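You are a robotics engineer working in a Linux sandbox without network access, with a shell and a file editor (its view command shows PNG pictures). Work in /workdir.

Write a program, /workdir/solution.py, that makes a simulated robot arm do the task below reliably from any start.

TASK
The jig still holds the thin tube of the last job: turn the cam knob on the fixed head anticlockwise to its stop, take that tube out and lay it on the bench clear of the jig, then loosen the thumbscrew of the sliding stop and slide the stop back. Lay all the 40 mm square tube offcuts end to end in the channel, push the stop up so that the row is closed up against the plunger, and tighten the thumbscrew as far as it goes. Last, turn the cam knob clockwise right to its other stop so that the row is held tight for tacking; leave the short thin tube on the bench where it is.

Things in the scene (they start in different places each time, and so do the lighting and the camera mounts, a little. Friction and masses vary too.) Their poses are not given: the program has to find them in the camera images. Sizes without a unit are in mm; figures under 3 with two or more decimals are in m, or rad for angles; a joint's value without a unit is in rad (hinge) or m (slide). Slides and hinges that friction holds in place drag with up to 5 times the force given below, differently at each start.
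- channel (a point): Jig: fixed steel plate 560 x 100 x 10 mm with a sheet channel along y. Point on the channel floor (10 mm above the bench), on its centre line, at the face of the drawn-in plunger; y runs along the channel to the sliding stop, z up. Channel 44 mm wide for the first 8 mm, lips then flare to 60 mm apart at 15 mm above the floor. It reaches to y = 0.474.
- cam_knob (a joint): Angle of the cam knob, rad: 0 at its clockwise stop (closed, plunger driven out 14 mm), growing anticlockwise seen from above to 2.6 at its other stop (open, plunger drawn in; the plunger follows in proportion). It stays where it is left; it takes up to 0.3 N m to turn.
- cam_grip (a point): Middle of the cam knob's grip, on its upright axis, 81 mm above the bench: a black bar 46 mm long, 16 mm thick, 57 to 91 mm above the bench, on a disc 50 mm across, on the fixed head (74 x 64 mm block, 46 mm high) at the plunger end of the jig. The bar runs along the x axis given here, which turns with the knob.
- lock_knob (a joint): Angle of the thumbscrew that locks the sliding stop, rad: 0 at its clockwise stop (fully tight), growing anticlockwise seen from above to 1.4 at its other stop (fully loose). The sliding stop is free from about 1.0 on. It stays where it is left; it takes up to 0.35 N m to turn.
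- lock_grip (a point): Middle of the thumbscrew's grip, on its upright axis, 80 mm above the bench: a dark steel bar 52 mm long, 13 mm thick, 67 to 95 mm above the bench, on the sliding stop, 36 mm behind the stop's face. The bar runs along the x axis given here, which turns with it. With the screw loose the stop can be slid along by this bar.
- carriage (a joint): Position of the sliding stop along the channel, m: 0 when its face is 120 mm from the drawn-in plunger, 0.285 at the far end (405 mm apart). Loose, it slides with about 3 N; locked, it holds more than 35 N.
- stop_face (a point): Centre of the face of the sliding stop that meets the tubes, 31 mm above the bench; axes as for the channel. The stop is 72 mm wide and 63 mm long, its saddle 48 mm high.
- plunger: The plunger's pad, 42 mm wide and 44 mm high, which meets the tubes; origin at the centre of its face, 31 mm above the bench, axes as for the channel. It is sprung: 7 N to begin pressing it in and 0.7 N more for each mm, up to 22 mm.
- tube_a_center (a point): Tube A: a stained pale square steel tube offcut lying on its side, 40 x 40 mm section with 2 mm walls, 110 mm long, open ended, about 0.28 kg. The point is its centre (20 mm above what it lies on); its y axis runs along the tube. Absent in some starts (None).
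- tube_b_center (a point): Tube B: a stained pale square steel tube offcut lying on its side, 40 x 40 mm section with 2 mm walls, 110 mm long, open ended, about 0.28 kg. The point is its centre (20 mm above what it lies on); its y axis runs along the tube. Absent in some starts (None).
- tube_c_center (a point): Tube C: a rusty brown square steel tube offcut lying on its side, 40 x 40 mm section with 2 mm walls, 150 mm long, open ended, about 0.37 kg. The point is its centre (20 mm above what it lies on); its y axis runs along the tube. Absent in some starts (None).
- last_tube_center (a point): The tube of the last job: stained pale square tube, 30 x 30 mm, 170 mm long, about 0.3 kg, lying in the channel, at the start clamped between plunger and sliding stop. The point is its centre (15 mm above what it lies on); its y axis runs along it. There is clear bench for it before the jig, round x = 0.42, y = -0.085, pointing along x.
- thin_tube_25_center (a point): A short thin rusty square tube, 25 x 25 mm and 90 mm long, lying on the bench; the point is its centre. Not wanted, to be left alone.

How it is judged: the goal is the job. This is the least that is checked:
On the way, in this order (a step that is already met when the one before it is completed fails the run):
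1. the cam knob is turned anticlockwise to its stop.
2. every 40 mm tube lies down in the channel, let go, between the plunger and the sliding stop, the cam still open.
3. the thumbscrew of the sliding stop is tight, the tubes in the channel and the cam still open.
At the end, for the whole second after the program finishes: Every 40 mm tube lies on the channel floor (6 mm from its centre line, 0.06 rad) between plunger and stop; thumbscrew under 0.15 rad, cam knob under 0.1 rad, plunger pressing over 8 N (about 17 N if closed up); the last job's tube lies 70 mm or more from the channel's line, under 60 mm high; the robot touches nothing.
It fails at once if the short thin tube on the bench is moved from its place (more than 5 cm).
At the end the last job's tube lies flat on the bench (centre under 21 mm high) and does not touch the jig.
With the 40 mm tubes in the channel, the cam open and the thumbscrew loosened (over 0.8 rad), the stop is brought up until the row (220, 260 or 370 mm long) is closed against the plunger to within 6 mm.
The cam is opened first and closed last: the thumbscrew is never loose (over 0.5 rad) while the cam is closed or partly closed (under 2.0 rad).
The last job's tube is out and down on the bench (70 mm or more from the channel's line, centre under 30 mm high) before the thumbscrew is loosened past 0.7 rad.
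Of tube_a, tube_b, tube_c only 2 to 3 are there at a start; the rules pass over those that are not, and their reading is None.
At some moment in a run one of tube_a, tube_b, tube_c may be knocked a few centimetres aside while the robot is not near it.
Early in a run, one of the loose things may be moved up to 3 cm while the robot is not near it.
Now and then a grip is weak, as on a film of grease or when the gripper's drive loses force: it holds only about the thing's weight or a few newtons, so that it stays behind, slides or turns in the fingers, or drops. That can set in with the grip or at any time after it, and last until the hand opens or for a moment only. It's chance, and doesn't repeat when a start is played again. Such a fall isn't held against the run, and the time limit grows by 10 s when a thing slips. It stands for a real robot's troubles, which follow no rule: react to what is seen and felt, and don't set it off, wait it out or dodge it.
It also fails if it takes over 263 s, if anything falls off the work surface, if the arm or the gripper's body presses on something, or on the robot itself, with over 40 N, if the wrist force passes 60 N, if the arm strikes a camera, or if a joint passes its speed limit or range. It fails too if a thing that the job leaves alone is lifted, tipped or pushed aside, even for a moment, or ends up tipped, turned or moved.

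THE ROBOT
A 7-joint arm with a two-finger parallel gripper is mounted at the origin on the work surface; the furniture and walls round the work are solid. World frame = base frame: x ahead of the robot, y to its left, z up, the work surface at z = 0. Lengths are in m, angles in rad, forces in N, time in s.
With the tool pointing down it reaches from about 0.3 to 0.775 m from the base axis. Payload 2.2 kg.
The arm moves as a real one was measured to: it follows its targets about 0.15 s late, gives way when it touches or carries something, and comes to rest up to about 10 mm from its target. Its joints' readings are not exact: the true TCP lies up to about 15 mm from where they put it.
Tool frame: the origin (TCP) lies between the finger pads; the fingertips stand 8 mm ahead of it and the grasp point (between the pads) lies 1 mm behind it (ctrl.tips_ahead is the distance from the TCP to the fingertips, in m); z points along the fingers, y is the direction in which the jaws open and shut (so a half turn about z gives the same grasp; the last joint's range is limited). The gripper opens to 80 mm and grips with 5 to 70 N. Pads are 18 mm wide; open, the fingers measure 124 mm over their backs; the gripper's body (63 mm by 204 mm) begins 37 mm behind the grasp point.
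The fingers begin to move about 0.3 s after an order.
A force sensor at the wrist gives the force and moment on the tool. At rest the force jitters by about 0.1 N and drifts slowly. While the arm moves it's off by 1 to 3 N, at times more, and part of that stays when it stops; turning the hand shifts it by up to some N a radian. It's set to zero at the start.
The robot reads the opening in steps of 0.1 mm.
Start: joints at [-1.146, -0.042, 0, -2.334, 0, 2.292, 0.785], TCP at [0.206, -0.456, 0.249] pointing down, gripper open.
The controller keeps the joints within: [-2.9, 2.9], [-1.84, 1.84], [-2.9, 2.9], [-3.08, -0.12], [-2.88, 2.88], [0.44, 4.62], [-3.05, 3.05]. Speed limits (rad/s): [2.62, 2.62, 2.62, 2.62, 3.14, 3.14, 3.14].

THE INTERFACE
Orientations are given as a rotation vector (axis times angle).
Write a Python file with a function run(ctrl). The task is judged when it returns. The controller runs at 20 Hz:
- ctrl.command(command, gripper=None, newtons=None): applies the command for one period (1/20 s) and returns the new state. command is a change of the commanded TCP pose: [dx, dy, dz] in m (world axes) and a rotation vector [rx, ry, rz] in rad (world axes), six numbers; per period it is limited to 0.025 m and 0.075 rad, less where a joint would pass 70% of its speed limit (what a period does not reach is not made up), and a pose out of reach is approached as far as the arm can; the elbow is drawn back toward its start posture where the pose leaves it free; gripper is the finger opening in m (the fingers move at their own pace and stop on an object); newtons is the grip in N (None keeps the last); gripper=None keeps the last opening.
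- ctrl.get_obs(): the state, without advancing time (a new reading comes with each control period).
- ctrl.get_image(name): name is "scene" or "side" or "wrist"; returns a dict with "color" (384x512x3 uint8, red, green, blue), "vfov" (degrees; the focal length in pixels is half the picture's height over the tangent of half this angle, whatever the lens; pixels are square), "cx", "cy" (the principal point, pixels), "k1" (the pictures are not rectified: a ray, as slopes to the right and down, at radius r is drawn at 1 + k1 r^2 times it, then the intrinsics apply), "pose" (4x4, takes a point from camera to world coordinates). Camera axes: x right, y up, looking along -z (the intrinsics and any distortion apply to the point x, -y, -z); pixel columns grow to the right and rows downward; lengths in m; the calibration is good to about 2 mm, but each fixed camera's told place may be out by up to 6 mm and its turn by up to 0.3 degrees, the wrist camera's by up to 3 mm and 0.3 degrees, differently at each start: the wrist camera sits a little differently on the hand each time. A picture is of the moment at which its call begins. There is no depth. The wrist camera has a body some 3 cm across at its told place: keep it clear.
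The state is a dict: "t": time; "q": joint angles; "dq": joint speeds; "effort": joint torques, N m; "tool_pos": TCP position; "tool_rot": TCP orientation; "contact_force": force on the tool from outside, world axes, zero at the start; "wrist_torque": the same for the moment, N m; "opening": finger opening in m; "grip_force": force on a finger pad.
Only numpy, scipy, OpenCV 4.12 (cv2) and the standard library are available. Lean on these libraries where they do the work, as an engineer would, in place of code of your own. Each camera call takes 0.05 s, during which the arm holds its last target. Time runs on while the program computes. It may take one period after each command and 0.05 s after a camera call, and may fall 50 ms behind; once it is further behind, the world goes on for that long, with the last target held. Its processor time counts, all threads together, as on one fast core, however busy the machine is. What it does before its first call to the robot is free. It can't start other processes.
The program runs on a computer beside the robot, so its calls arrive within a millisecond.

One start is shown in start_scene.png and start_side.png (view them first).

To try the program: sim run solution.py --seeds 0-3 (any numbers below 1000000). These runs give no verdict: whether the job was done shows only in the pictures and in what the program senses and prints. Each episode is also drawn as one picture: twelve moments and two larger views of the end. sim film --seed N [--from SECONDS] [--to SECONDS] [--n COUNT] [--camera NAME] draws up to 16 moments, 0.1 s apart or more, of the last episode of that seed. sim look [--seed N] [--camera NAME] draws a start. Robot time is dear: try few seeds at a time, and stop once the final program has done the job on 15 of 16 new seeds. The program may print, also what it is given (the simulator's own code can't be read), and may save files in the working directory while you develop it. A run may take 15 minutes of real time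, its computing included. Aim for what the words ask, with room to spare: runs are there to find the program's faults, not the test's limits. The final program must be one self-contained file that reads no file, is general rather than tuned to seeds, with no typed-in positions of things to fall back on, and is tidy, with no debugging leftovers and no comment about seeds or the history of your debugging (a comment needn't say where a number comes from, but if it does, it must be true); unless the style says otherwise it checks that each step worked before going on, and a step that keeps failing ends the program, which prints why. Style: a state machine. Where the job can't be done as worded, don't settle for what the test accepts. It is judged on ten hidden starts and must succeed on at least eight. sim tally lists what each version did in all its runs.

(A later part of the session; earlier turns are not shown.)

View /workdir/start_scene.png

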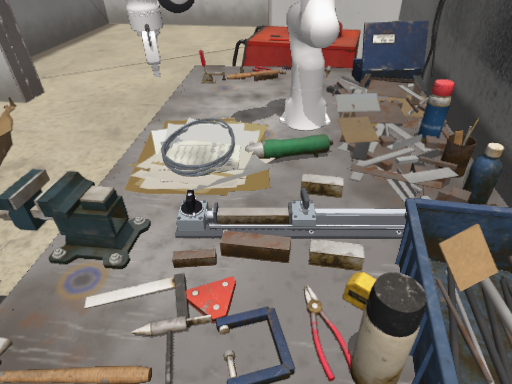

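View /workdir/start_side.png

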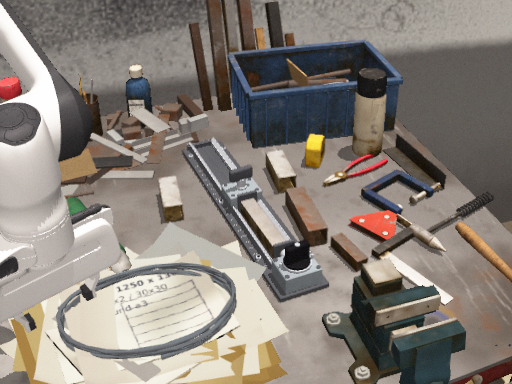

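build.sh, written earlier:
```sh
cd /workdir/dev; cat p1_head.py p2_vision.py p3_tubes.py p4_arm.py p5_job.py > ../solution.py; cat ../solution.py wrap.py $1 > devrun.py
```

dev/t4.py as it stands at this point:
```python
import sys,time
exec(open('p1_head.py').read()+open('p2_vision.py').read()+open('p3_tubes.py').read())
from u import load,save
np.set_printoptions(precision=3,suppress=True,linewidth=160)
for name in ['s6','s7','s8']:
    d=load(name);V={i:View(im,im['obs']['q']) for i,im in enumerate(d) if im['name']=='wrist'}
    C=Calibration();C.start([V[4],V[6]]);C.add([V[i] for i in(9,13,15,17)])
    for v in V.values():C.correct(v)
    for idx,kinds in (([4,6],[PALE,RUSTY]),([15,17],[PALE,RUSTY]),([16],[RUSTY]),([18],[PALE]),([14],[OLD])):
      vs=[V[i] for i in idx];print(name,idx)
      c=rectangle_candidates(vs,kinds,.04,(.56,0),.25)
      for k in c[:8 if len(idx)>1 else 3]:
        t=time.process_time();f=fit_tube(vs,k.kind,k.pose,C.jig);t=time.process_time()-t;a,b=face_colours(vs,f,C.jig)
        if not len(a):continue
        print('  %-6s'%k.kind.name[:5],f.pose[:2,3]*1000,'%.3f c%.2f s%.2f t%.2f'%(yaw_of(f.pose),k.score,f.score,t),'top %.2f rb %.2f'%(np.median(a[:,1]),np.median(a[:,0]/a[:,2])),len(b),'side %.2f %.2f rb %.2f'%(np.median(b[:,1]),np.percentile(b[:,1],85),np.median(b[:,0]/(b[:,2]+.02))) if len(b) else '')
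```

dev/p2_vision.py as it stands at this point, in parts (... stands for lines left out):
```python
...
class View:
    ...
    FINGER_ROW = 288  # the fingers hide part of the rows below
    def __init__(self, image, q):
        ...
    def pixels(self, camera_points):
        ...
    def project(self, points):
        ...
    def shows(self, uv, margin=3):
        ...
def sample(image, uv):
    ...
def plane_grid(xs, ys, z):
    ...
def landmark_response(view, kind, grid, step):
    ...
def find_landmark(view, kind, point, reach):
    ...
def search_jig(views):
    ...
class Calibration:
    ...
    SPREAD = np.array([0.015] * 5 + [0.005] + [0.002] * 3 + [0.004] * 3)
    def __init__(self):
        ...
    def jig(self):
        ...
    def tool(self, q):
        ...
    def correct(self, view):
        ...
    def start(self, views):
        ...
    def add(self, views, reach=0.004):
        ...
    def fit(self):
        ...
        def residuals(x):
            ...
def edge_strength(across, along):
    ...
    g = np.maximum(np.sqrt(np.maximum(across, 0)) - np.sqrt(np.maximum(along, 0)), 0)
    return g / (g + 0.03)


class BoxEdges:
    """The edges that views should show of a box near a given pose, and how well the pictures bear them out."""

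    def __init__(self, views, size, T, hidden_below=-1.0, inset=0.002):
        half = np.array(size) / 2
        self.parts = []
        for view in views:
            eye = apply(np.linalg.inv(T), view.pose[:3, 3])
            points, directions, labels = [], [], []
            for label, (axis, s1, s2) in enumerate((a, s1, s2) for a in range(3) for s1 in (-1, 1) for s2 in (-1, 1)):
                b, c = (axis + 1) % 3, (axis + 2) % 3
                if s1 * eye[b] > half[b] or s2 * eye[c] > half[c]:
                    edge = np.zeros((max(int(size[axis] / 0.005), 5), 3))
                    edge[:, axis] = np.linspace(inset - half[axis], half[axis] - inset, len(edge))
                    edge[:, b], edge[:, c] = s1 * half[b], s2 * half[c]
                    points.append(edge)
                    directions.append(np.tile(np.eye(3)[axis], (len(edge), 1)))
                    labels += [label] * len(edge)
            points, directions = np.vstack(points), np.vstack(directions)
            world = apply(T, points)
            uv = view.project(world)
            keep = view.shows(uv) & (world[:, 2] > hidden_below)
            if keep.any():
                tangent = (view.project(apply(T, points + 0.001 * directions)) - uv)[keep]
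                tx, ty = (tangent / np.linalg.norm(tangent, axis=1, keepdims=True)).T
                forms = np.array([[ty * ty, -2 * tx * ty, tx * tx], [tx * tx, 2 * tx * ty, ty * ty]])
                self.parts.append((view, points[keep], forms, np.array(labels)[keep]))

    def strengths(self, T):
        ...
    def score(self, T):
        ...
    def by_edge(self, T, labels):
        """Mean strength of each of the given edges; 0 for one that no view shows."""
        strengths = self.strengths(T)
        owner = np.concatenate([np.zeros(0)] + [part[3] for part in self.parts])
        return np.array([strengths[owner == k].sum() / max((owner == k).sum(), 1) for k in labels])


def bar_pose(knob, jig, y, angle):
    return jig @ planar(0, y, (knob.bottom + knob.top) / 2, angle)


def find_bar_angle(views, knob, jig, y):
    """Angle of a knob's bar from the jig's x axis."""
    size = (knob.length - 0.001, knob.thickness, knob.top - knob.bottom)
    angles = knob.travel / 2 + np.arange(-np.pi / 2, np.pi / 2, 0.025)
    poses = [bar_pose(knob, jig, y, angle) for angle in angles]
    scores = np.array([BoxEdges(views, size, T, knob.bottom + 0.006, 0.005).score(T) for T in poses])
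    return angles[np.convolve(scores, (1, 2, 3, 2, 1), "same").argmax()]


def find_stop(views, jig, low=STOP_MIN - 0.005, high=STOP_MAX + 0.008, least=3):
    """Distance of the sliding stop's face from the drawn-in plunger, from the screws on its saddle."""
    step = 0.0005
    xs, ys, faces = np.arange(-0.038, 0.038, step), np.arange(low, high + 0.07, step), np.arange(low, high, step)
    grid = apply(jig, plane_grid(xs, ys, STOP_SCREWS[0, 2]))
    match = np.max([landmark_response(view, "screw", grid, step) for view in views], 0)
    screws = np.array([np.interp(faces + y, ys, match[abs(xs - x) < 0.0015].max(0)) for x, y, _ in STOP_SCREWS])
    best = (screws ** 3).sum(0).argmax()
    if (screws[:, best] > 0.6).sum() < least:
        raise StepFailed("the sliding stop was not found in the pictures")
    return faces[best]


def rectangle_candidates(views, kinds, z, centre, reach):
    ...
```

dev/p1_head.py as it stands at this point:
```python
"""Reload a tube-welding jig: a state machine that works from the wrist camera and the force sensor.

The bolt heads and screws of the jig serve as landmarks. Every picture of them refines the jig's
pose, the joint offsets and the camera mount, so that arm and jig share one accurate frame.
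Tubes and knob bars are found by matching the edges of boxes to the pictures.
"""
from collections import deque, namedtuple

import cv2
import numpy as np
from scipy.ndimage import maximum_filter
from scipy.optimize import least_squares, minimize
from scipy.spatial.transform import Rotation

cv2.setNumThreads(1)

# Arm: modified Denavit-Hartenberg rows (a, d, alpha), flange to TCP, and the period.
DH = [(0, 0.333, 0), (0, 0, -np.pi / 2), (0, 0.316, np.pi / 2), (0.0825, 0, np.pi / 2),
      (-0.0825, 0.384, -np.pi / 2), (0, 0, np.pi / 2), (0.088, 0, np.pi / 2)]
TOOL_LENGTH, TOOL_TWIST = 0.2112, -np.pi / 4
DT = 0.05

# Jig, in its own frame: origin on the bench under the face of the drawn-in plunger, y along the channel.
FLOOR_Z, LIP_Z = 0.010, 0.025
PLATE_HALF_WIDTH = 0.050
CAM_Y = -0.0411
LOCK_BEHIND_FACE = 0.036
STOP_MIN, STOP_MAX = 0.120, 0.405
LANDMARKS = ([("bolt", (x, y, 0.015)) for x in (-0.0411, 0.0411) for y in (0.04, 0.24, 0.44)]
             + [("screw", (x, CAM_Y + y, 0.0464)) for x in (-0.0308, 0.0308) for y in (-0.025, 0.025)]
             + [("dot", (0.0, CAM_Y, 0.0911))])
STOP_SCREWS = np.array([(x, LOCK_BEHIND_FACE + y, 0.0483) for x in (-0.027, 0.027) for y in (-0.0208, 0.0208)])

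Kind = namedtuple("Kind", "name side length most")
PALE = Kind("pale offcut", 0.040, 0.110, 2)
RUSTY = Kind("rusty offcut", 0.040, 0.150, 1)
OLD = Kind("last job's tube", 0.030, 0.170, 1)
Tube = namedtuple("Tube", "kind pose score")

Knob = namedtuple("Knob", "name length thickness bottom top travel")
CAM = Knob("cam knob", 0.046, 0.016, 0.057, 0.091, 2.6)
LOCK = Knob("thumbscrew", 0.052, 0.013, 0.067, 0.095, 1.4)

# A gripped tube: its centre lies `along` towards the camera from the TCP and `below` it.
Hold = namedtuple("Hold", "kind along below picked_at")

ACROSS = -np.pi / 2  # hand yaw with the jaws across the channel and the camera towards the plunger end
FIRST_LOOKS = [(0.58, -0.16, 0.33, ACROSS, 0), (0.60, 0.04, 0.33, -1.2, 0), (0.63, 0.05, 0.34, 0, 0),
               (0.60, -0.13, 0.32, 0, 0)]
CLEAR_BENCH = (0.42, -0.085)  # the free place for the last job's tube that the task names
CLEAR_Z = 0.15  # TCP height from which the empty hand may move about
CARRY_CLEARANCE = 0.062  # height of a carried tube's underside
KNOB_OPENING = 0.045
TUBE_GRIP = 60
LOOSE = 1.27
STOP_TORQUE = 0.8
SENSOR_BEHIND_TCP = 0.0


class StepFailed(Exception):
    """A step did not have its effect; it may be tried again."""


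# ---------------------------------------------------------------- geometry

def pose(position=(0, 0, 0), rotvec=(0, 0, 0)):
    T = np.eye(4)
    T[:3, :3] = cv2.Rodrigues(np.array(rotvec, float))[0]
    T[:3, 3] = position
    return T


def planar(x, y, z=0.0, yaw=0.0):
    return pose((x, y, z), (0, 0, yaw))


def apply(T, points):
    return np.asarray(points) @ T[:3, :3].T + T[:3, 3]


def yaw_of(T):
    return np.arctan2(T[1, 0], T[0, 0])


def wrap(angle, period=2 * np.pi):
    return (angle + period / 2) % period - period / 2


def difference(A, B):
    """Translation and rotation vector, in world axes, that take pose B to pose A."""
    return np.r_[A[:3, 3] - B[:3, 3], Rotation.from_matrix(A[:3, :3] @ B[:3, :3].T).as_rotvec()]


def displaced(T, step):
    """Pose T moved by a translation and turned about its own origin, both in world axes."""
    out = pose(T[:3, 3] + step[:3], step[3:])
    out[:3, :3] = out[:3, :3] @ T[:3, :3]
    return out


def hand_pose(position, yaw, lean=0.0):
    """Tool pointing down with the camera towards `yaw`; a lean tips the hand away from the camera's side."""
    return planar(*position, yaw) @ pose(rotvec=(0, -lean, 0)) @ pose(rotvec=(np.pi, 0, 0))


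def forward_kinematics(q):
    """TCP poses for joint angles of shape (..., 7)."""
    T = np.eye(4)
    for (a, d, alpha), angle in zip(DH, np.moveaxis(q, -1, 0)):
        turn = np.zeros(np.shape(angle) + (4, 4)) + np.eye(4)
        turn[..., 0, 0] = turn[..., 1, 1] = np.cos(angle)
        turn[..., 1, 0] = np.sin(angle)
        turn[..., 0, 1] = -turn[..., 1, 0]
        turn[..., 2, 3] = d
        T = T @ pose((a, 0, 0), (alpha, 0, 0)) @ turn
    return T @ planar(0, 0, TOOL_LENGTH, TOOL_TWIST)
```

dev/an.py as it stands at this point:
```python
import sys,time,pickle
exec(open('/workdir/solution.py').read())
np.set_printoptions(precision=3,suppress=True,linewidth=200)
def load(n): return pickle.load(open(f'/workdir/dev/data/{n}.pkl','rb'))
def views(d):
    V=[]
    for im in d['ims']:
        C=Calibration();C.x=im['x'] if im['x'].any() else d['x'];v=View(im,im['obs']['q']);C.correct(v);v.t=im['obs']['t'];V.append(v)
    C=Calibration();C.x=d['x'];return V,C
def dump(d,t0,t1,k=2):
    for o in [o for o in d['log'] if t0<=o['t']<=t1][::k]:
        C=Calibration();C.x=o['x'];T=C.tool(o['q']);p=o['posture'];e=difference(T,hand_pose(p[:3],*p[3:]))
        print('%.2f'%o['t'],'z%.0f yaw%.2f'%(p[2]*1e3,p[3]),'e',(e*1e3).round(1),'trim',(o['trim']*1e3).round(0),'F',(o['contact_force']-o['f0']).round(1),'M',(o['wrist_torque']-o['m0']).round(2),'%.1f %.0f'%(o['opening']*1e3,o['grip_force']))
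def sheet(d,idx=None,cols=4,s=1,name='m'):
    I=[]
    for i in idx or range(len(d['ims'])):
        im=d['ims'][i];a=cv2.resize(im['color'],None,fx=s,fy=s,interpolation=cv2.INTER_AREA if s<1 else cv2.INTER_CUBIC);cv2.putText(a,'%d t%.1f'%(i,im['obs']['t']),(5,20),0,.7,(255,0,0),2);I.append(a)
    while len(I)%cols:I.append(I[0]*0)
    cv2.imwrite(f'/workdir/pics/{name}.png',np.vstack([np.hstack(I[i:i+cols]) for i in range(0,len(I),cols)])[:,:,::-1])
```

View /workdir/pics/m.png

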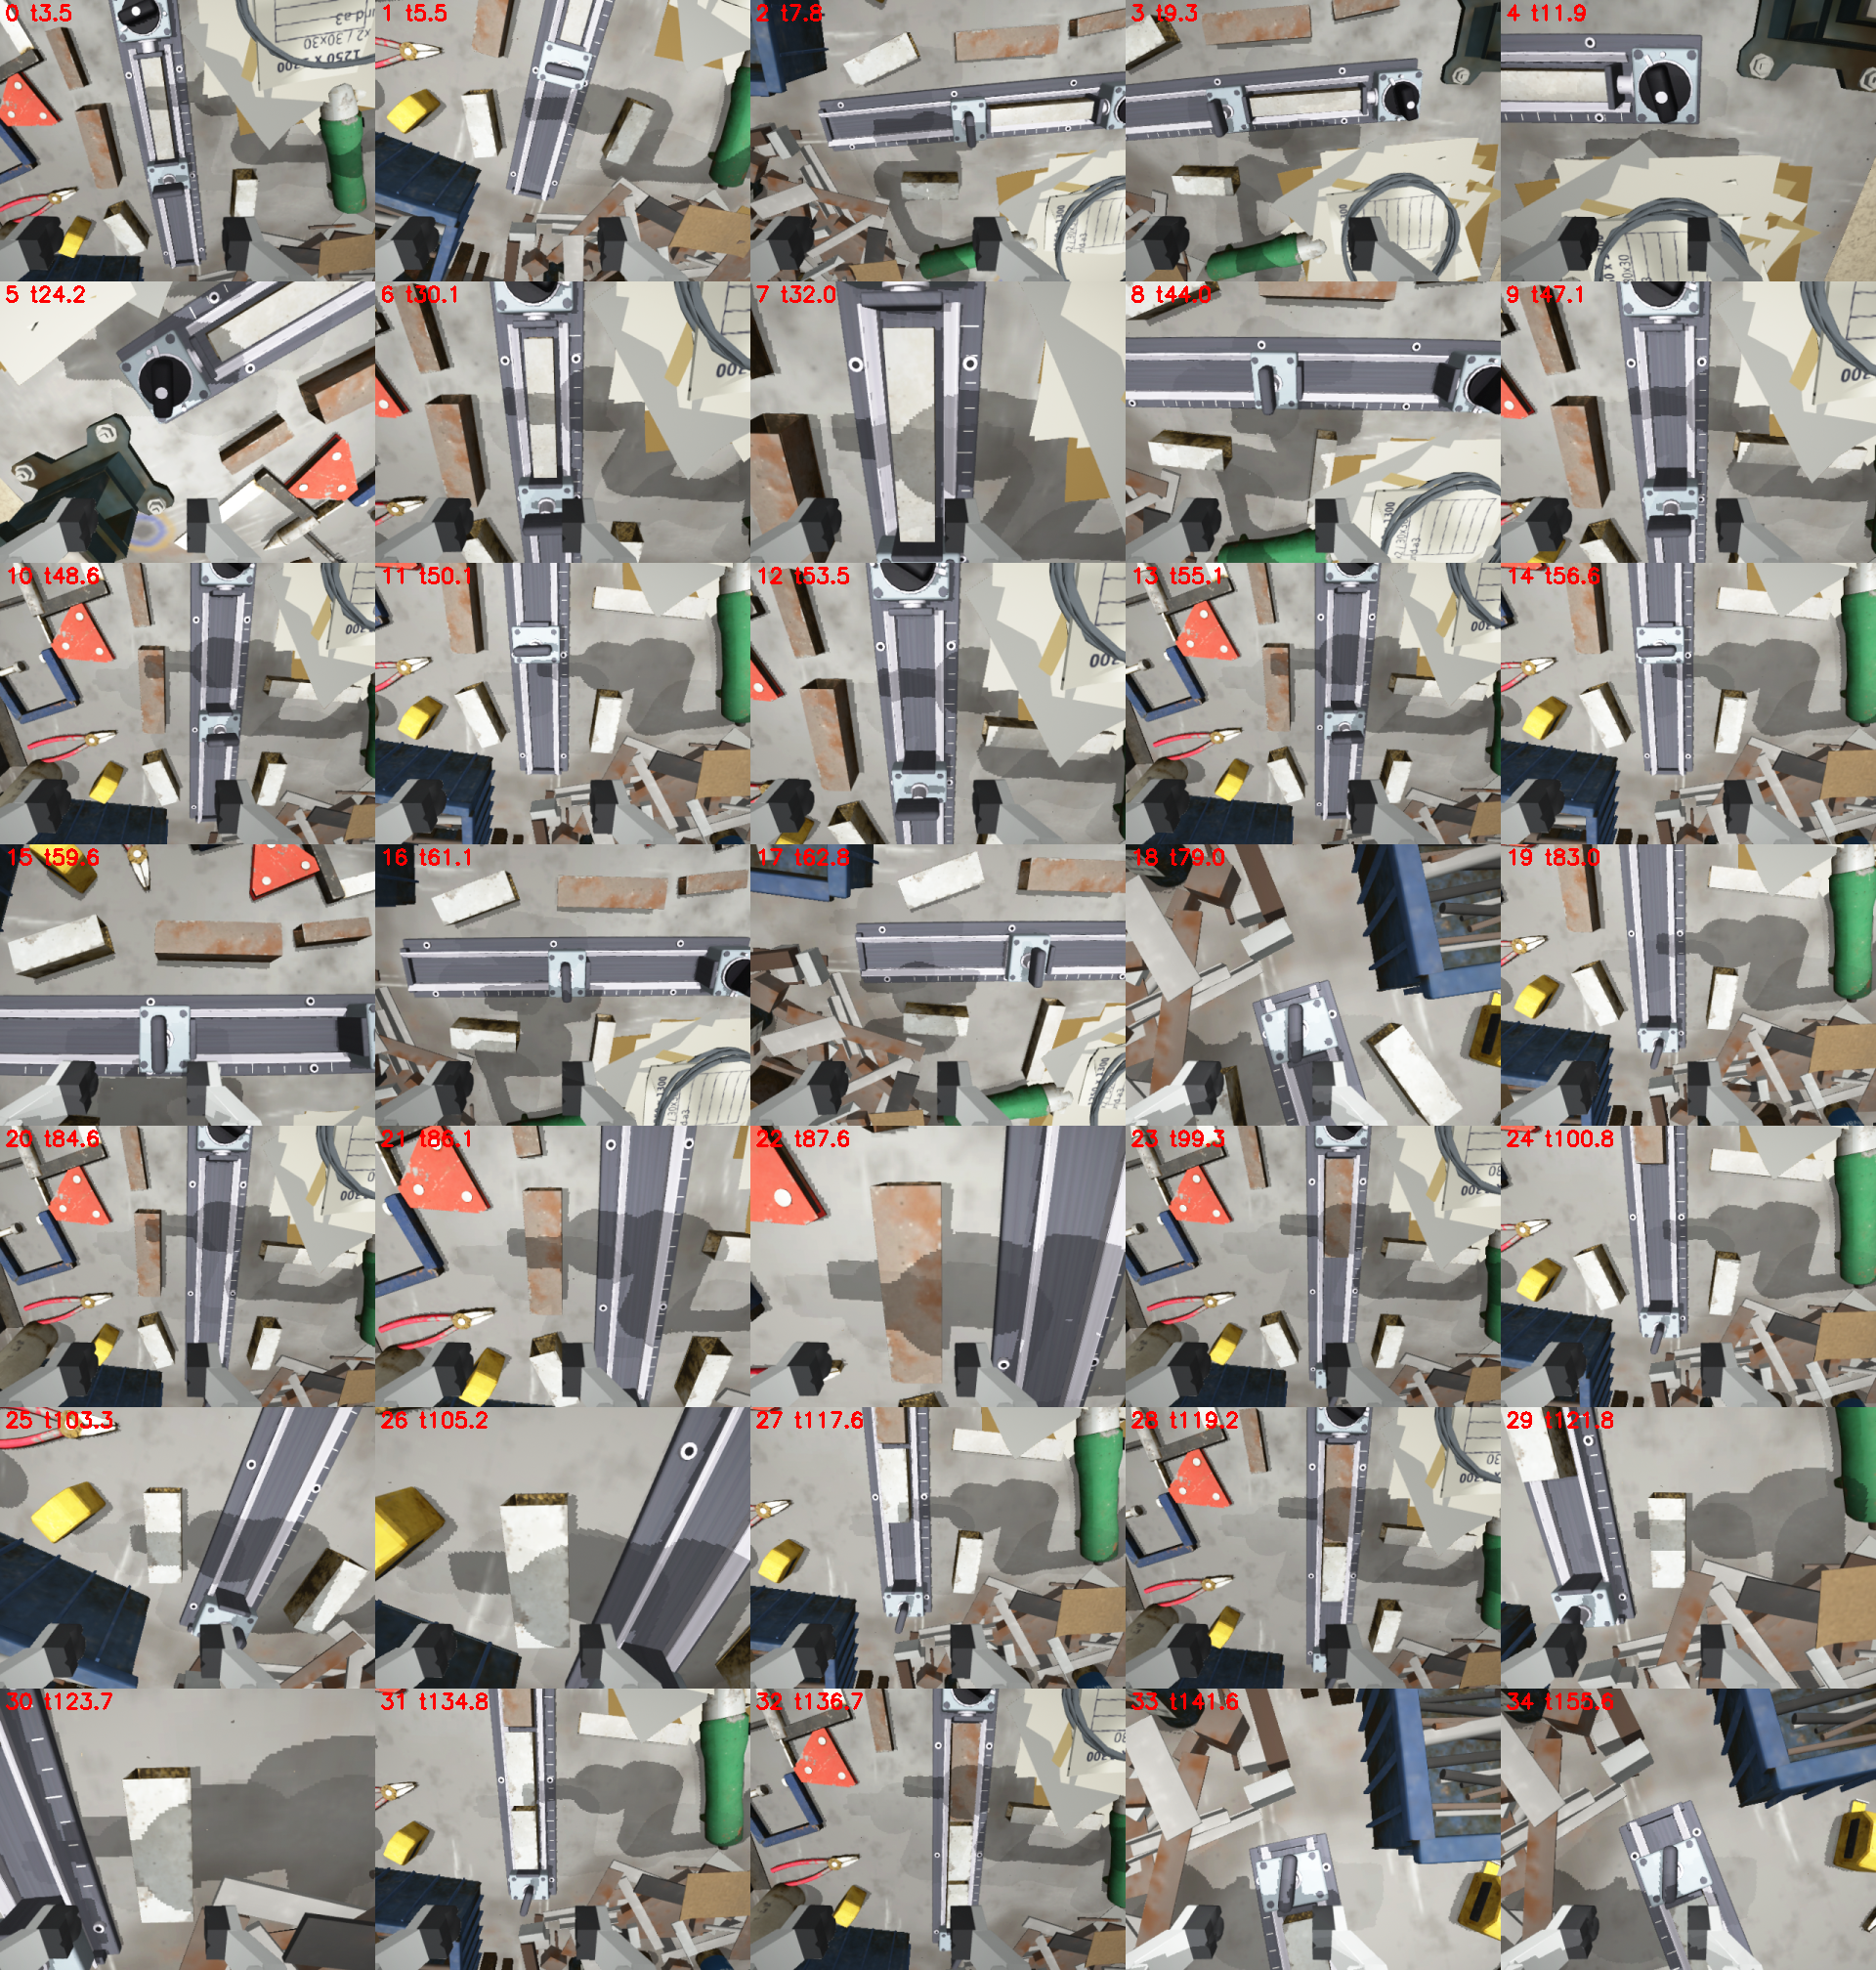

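```bash
cd /workdir/dev; cat > id.py <<'E'
exec(open('an.py').read());d=load('r68774');L=d['log']
def jac(q):
    T=forward_kinematics(np.vstack([q,q+1e-5*np.eye(7)]));return np.array([difference(t,T[0]) for t in T[1:]]).T/1e-5
A=[];B=[]
for a,o in zip(L,L[1:]):
    if o['grip_force']>1 or np.abs(o['dq']).max()<0.02: continue
    C=Calibration();C.x=o['x'];p=o['posture'];e=difference(displaced(hand_pose(p[:3],*p[3:]),o['trim']),C.tool(o['q']))
    J=jac(o['q']);dq=o['dq'];W=np.array([1,1,1,.3,.3,.3])[:,None]
    stuck=np.abs(dq)<0.01
    # project out the directions of stuck joints
    if stuck.sum()>3: continue
    P=np.eye(6)
    if stuck.any(): M=(W*J)[:,stuck];P=P-M@np.linalg.pinv(M)
    A.append(P@(W*np.hstack([J*np.sign(dq),J*dq,J])));B.append(P@(W[:,0]*e))
A=np.vstack(A);B=np.concatenate(B);x=least_squares(lambda x:np.r_[A@x-B,x[14:]*.5],np.zeros(21),loss='soft_l1',f_scale=.001).x
np.set_printoptions(precision=4);print(x.reshape(3,7),B.std(),(A@x-B).std())
for t0,t1 in((68.6,77),(146,153.4),(160,168)):
  rows=[]
  for o in [o for o in L if t0<o['t']<t1]:
    C=Calibration();C.x=o['x'];T=C.tool(o['q']);F=o['contact_force']-o['f0'];M=o['wrist_torque']-o['m0']
    rows.append([(M+np.cross(-s*T[:3,2]-.006*T[:3,0],F))[2] for s in(.1,.15,.18,.2112)])
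  print(np.array(rows)[::4].T.round(2))
V,C=views(d)
for i in (15,16,17,18,33,34):
    v=V[i]
    try: f=find_stop([v],C.jig,least=0)
    except Exception as e: print(e)
    print(i,f,find_bar_angle([v],LOCK,C.jig,f+.036),[find_landmark(v,'screw',apply(C.jig,p+(0,f,0)),.004) is not None for p in STOP_SCREWS])
print([find_bar_angle([V[i]],CAM,C.jig,CAM_Y) for i in(4,5)])
sheet(d,[4,5,15,18,33,34],3,1.25)
E
python3 id.py
```

View /workdir/pics/m.png

```text
[[ 0.0004  0.0077  0.0006  0.0082  0.011   0.0146  0.0101]
 [ 0.1324  0.1557  0.1441  0.1612  0.193   0.197   0.1925]
 [ 0.0144 -0.0049 -0.0138  0.0034  0.0066 -0.0048 -0.0008]] 0.014723774249308935 0.0044034527292145425
[[ 0.04 -0.11 -0.21 -0.15 -0.13 -0.14 -0.12 -0.15 -0.11 -0.14 -0.1  -0.08 -0.25 -0.12  0.02  0.04  0.06  0.03  0.03  0.01  0.07 -0.08 -0.07 -0.09 -0.21 -0.16 -0.2  -0.14 -0.22 -0.15 -0.2  -0.22
  -0.2  -0.18 -0.19 -0.12 -0.02  0.04  0.05  0.06  0.06  0.08]
 [ 0.03 -0.1  -0.16 -0.12 -0.11 -0.12 -0.1  -0.15 -0.11 -0.16 -0.15 -0.09 -0.21 -0.15 -0.08 -0.05 -0.03 -0.05 -0.05 -0.08 -0.02 -0.09 -0.09 -0.09 -0.25 -0.16 -0.2  -0.11 -0.22 -0.11 -0.14 -0.13
  -0.12 -0.11 -0.14 -0.05  0.05  0.1   0.12  0.13  0.12  0.13]
 [ 0.02 -0.1  -0.13 -0.11 -0.09 -0.11 -0.08 -0.16 -0.11 -0.18 -0.18 -0.1  -0.19 -0.17 -0.13 -0.1  -0.09 -0.1  -0.1  -0.13 -0.08 -0.09 -0.1  -0.09 -0.26 -0.15 -0.2  -0.09 -0.22 -0.09 -0.1  -0.08
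  -0.07 -0.06 -0.1  -0.01  0.09  0.14  0.16  0.16  0.15  0.16]
 [ 0.02 -0.1  -0.1  -0.09 -0.08 -0.1  -0.07 -0.16 -0.1  -0.19 -0.22 -0.11 -0.17 -0.18 -0.19 -0.15 -0.15 -0.15 -0.15 -0.18 -0.14 -0.1  -0.12 -0.09 -0.29 -0.15 -0.19 -0.06 -0.22 -0.06 -0.07 -0.02
  -0.03 -0.01 -0.06  0.03  0.13  0.18  0.21  0.2   0.19  0.2 ]]
[[-0.    0.   -0.01  0.44 -0.03  0.07  0.18  0.36  0.33  0.32  0.3   0.32  0.29  0.04 -0.14 -0.09  0.16  0.23  0.26  0.28  0.26  0.25  0.16  0.15  0.15  0.15  0.15  0.18  0.19  0.18  0.17  0.13
   0.1   0.58  0.39  0.46  0.44]
 [-0.    0.   -0.01  0.26 -0.08 -0.02  0.09  0.3   0.26  0.26  0.26  0.27  0.24 -0.04 -0.15 -0.14  0.01  0.06  0.07  0.09  0.07  0.07  0.01 -0.    0.01  0.    0.    0.03  0.03  0.02  0.02 -0.01
  -0.02  0.45  0.28  0.34  0.32]
 [ 0.    0.01 -0.02  0.15 -0.11 -0.08  0.03  0.26  0.22  0.22  0.23  0.25  0.21 -0.09 -0.15 -0.17 -0.08 -0.05 -0.05 -0.02 -0.04 -0.04 -0.08 -0.09 -0.08 -0.09 -0.09 -0.06 -0.06 -0.08 -0.08 -0.1
  -0.1   0.37  0.21  0.27  0.26]
 [ 0.    0.01 -0.02  0.04 -0.13 -0.13 -0.02  0.22  0.17  0.18  0.2   0.22  0.18 -0.15 -0.15 -0.2  -0.17 -0.16 -0.17 -0.14 -0.16 -0.15 -0.17 -0.18 -0.17 -0.18 -0.18 -0.15 -0.16 -0.18 -0.17 -0.18
  -0.18  0.28  0.14  0.19  0.19]]
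[[-0.01 -0.01 -0.02  0.01 -0.14 -0.19 -0.26 -0.26 -0.22 -0.23 -0.21 -0.2  -0.19 -0.15 -0.17 -0.16 -0.19 -0.16 -0.15 -0.14 -0.13 -0.11 -0.11 -0.09 -0.09 -0.07 -0.06 -0.04 -0.03  0.01 -0.    0.02
   0.02 -0.03 -0.05  0.68  0.45  0.51  0.49  0.36]
 [-0.01 -0.01 -0.02  0.01 -0.14 -0.17 -0.25 -0.24 -0.2  -0.21 -0.18 -0.18 -0.17 -0.13 -0.16 -0.16 -0.2  -0.18 -0.16 -0.16 -0.16 -0.14 -0.14 -0.13 -0.14 -0.12 -0.11 -0.09 -0.1  -0.07 -0.1  -0.08
  -0.08 -0.1  -0.12  0.48  0.3   0.35  0.34  0.19]
 [-0.01 -0.01 -0.02  0.01 -0.14 -0.15 -0.25 -0.22 -0.19 -0.2  -0.17 -0.16 -0.16 -0.12 -0.16 -0.15 -0.2  -0.18 -0.17 -0.17 -0.18 -0.16 -0.16 -0.16 -0.16 -0.15 -0.14 -0.13 -0.14 -0.11 -0.16 -0.14
  -0.13 -0.15 -0.16  0.35  0.21  0.26  0.26  0.09]
 [-0.01 -0.02 -0.02  0.02 -0.13 -0.14 -0.24 -0.2  -0.17 -0.19 -0.16 -0.15 -0.15 -0.1  -0.15 -0.15 -0.21 -0.19 -0.18 -0.18 -0.2  -0.18 -0.19 -0.18 -0.19 -0.18 -0.18 -0.17 -0.18 -0.16 -0.22 -0.21
  -0.19 -0.2  -0.21  0.23  0.11  0.17  0.17 -0.01]]
15 0.18500000000000005 0.004203673205100289 [False, False, True, True]
16 0.18450000000000005 0.05420367320510011 [True, True, True, True]
17 0.18450000000000005 0.12920367320509984 [False, True, True, True]
18 0.40050000000000024 1.3542036732050955 [False, True, True, True]
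33 0.39950000000000024 1.4042036732050953 [False, True, False, True]
34 0.3720000000000002 1.229203673205096 [False, True, True, False]
[np.float64(0.3792036732051012), np.float64(2.0542036732050954)]
```

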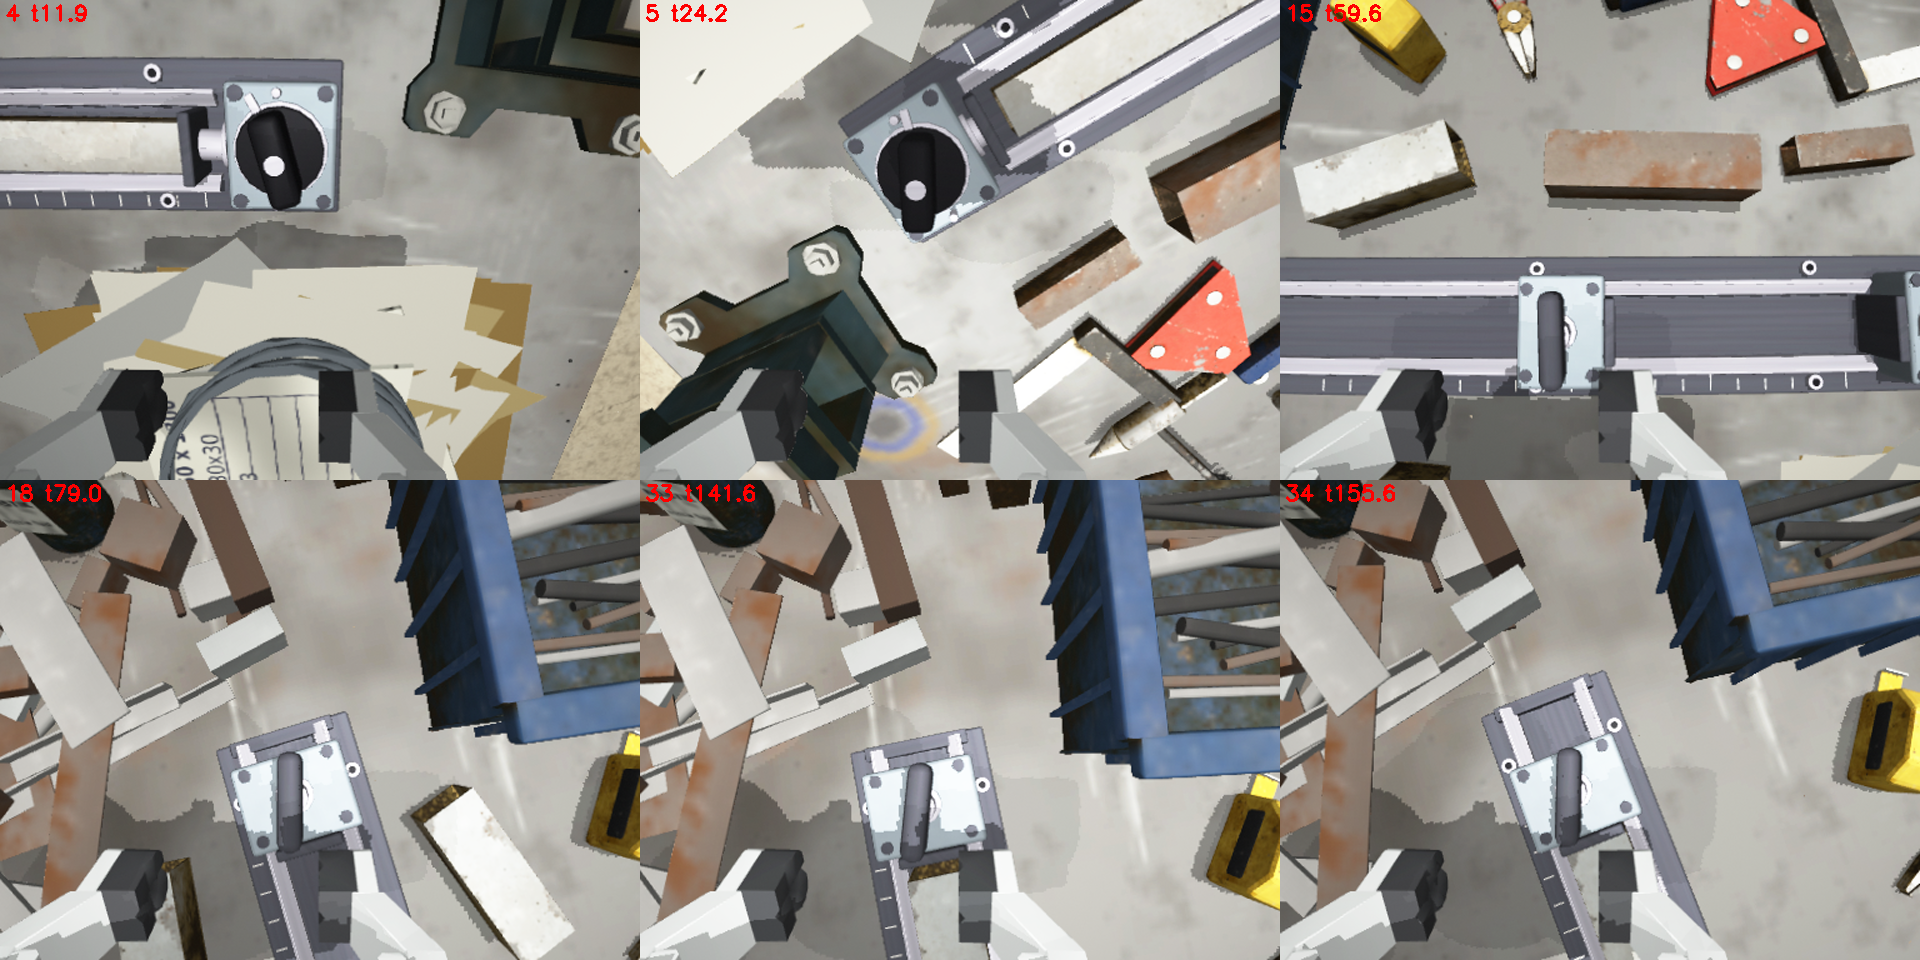

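```bash
cd /workdir/dev; sed -i "s/C.x=im\['x'\] if im\['x'\].any() else d\['x'\];v=/C.x=d['x'];v=/" an.py; python3 - <<'E'
s=open('p2_vision.py').read()
a=s.index("def bar_pose");b=s.index("def find_stop")
s=s[:a]+'''def bar_contrast(view, knob, T):
    """How much darker the picture is just inside the outline of a knob's rounded bar than just outside it."""
    half = np.array([knob.length, knob.thickness, knob.top - knob.bottom]) / 2
    points = np.sign(SPHERE) * (half - knob.rounding) + knob.rounding * SPHERE
    hull = cv2.convexHull(view.project(apply(T, points)).astype(np.float32))[:, 0]
    hull = np.vstack([hull, hull[:1]])
    arc = np.r_[0, np.linalg.norm(np.diff(hull, axis=0), axis=1).cumsum()]
    outline = np.column_stack([np.interp(np.linspace(0, arc[-1], 80, endpoint=False), arc, c) for c in hull.T])
    outward = (np.roll(outline, -1, 0) - np.roll(outline, 1, 0))[:, ::-1] * (1, -1)
    outward *= 1.8 / np.linalg.norm(outward, axis=1, keepdims=True)
    contrast = sample(view.grey, outline + outward) - sample(view.grey, outline - outward)
    return np.mean(np.tanh(contrast / 0.4) * view.shows(outline))


def find_bar_angle(views, knob, jig, y):
    """Angle of a knob's bar from the jig's x axis."""
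    angles = knob.travel / 2 + np.arange(-np.pi / 2, np.pi / 2, 0.02)
    poses = [jig @ planar(0, y, (knob.bottom + knob.top) / 2, angle) for angle in angles]
    scores = [sum(bar_contrast(view, knob, T) for view in views) for T in poses]
    return angles[gaussian_filter1d(scores, 2, mode="wrap").argmax()]


'''+s[b:]
s=s.replace(", hidden_below=-1.0, inset=0.002):",", hidden_below):").replace("np.linspace(inset - half[axis], half[axis] - inset, len(edge))","np.linspace(0.002 - half[axis], half[axis] - 0.002, len(edge))")
open('p2_vision.py','w').write(s)
s=open('p1_head.py').read()
s=s.replace("import maximum_filter","import gaussian_filter1d, maximum_filter").replace("bottom top travel","bottom top rounding travel").replace("0.091, 2.6","0.091, 0.004, 2.6").replace("0.095, 1.4","0.095, 0.005, 1.4")
s=s.replace("# A gripped","SPHERE = Rotation.random(400, rng=0).apply((0, 0, 1))  # directions all round, for rounding corners\n\n# A gripped")
open('p1_head.py','w').write(s)
E
sh build.sh; cat > t5.py <<'E'
exec(open('an.py').read());d=load('r68774');V,C=views(d)
for r in (.003,.004,.0055):
  cam=CAM._replace(rounding=r);lock=LOCK._replace(rounding=r)
  print(r,np.array([find_bar_angle([V[i]],cam,C.jig,CAM_Y) for i in(3,4,5)]),np.array([find_bar_angle([V[i]],lock,C.jig,find_stop([V[i]],C.jig,least=0)+.036) for i in(1,2,3,8,11,15,16,17,18,33,34)]))
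  for name in ['s6','s7','s8']:
    e=load(name);W={i:View(im,im['obs']['q']) for i,im in enumerate(e) if im['name']=='wrist'}
    K=Calibration();K.start([W[4],W[6]]);K.add([W[i] for i in(9,13,15,17)])
    for v in W.values():K.correct(v)
    print('  ',np.array([find_bar_angle([W[i]],cam,K.jig,CAM_Y) for i in(4,9,10,13,14,15)]),np.array([find_bar_angle([W[i]],lock,K.jig,.1845+.036) for i in(4,5,6,7,8,11,13,17)]))
o=[]
for i,z,y0 in((8,.053,-.05),(15,.053,-.05),(9,.053,-.05),(16,.053,.15),(15,.053,.15),(16,.010,.42),(16,.010,-.01)):
    g=apply(C.jig,plane_grid(np.arange(-.055,.055,.0002),y0+np.arange(0,.08,.0002),z));a=sample(V[i].rgb,V[i].project(g)).astype(np.uint8)
    for k in range(8): cv2.line(a,(k*50,0),(k*50,550),(255,0,0),1);cv2.putText(a,str(round(y0*1000+k*10)),(k*50,15),0,.45,(255,255,0))
    o.append(a)
o.append(o[0]*0);cv2.imwrite('../pics/m.png',np.vstack([np.hstack(o[:4]),np.hstack(o[4:])])[:,:,::-1])
for o in d['log']:
    if 162<o['t']<167: print('%.1f:%.0f'%(1000*(apply(np.linalg.inv(C.jig),C.tool(o['q'])[:3,3])[1]-.036+.0057),(o['contact_force']-o['f0'])[1]),end=' ')
E
python3 t5.py
```

View /workdir/pics/m.png

```text
0.003 [0.249 0.269 2.609] [ 0.049  0.049  0.009  0.029  0.049  0.089  0.049 -0.091  1.289  1.309  1.189]
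   [0.249 0.269 0.269 0.329 0.269 0.249] [0.029 0.029 0.069 0.069 0.029 0.029 0.049 0.029]
   [0.189 0.209 0.189 0.189 0.169 0.189] [-0.031  0.049  0.089 -0.031  0.069  0.009  0.089  0.109]
   [0.169 0.189 0.209 0.189 0.169 0.189] [-0.211  0.029  0.069  0.069  0.049  0.009 -0.011  0.069]
0.004 [0.229 0.269 2.609] [0.049 0.049 0.029 0.029 0.049 0.089 0.049 0.109 1.289 1.309 1.189]
   [0.249 0.269 0.289 0.349 0.269 0.269] [0.029 0.029 0.049 0.049 0.029 0.009 0.049 0.029]
   [0.169 0.229 0.189 0.189 0.169 0.189] [ 0.049  0.069  0.089 -0.051  0.129 -0.011  0.129  0.109]
   [0.169 0.189 0.189 0.189 0.169 0.189] [ 0.069  0.049  0.069  0.069  0.049 -0.031 -0.031  0.069]
0.0055 [0.229 0.269 2.609] [0.029 0.049 0.049 0.049 0.029 0.129 0.049 0.069 1.289 1.309 1.189]
   [0.229 0.269 0.369 0.409 0.249 0.269] [0.029 0.029 0.029 0.049 0.029 0.009 0.049 0.049]
   [0.169 0.229 0.169 0.189 0.149 0.189] [ 0.069  0.089  0.069 -0.051  0.149 -0.031 -0.031  0.109]
   [0.169 0.209 0.189 0.189 0.169 0.189] [ 0.069  0.069  0.069  0.069  0.069 -0.051 -0.051  0.069]
372.7:2 372.7:2 372.7:2 372.7:2 372.7:2 372.7:3 372.6:3 372.6:3 372.6:3 372.6:4 372.5:4 372.5:4 372.5:4 372.5:5 372.5:5 372.5:5 372.4:6 372.4:6 372.4:6 372.4:6 372.3:7 372.3:7 372.3:7 372.3:8 372.3:8 372.2:8 372.2:8 372.2:9 372.2:9 372.1:9 372.1:10 372.1:10 372.1:10 372.1:11 372.0:11 372.0:11 372.0:11 372.0:11 372.0:12 372.0:12 371.9:12 371.9:13 371.9:13 371.9:13 371.8:13 371.8:14 371.8:14 371.8:14 371.8:15 371.7:15 371.7:15 371.7:15 371.7:16 371.6:16 371.6:16 371.6:16 371.6:17 371.6:17 371.6:17 371.5:17 371.5:18 371.5:18 371.5:18 371.5:19 371.4:19 371.4:19 371.4:19 371.4:20 371.3:20 371.3:20 371.3:21 371.3:21 371.3:21 371.2:21 371.0:21 370.8:21 370.6:21 370.4:21 370.2:21 370.0:21 369.8:21 369.7:22 369.5:22 369.3:22 369.2:22 369.0:22 368.8:22 368.8:21 368.9:21 368.9:20 369.0:20 369.0:19 369.1:18 369.1:18 369.2:17 369.2:16 369.2:16 369.3:15 369.4:15 369.4:13
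```

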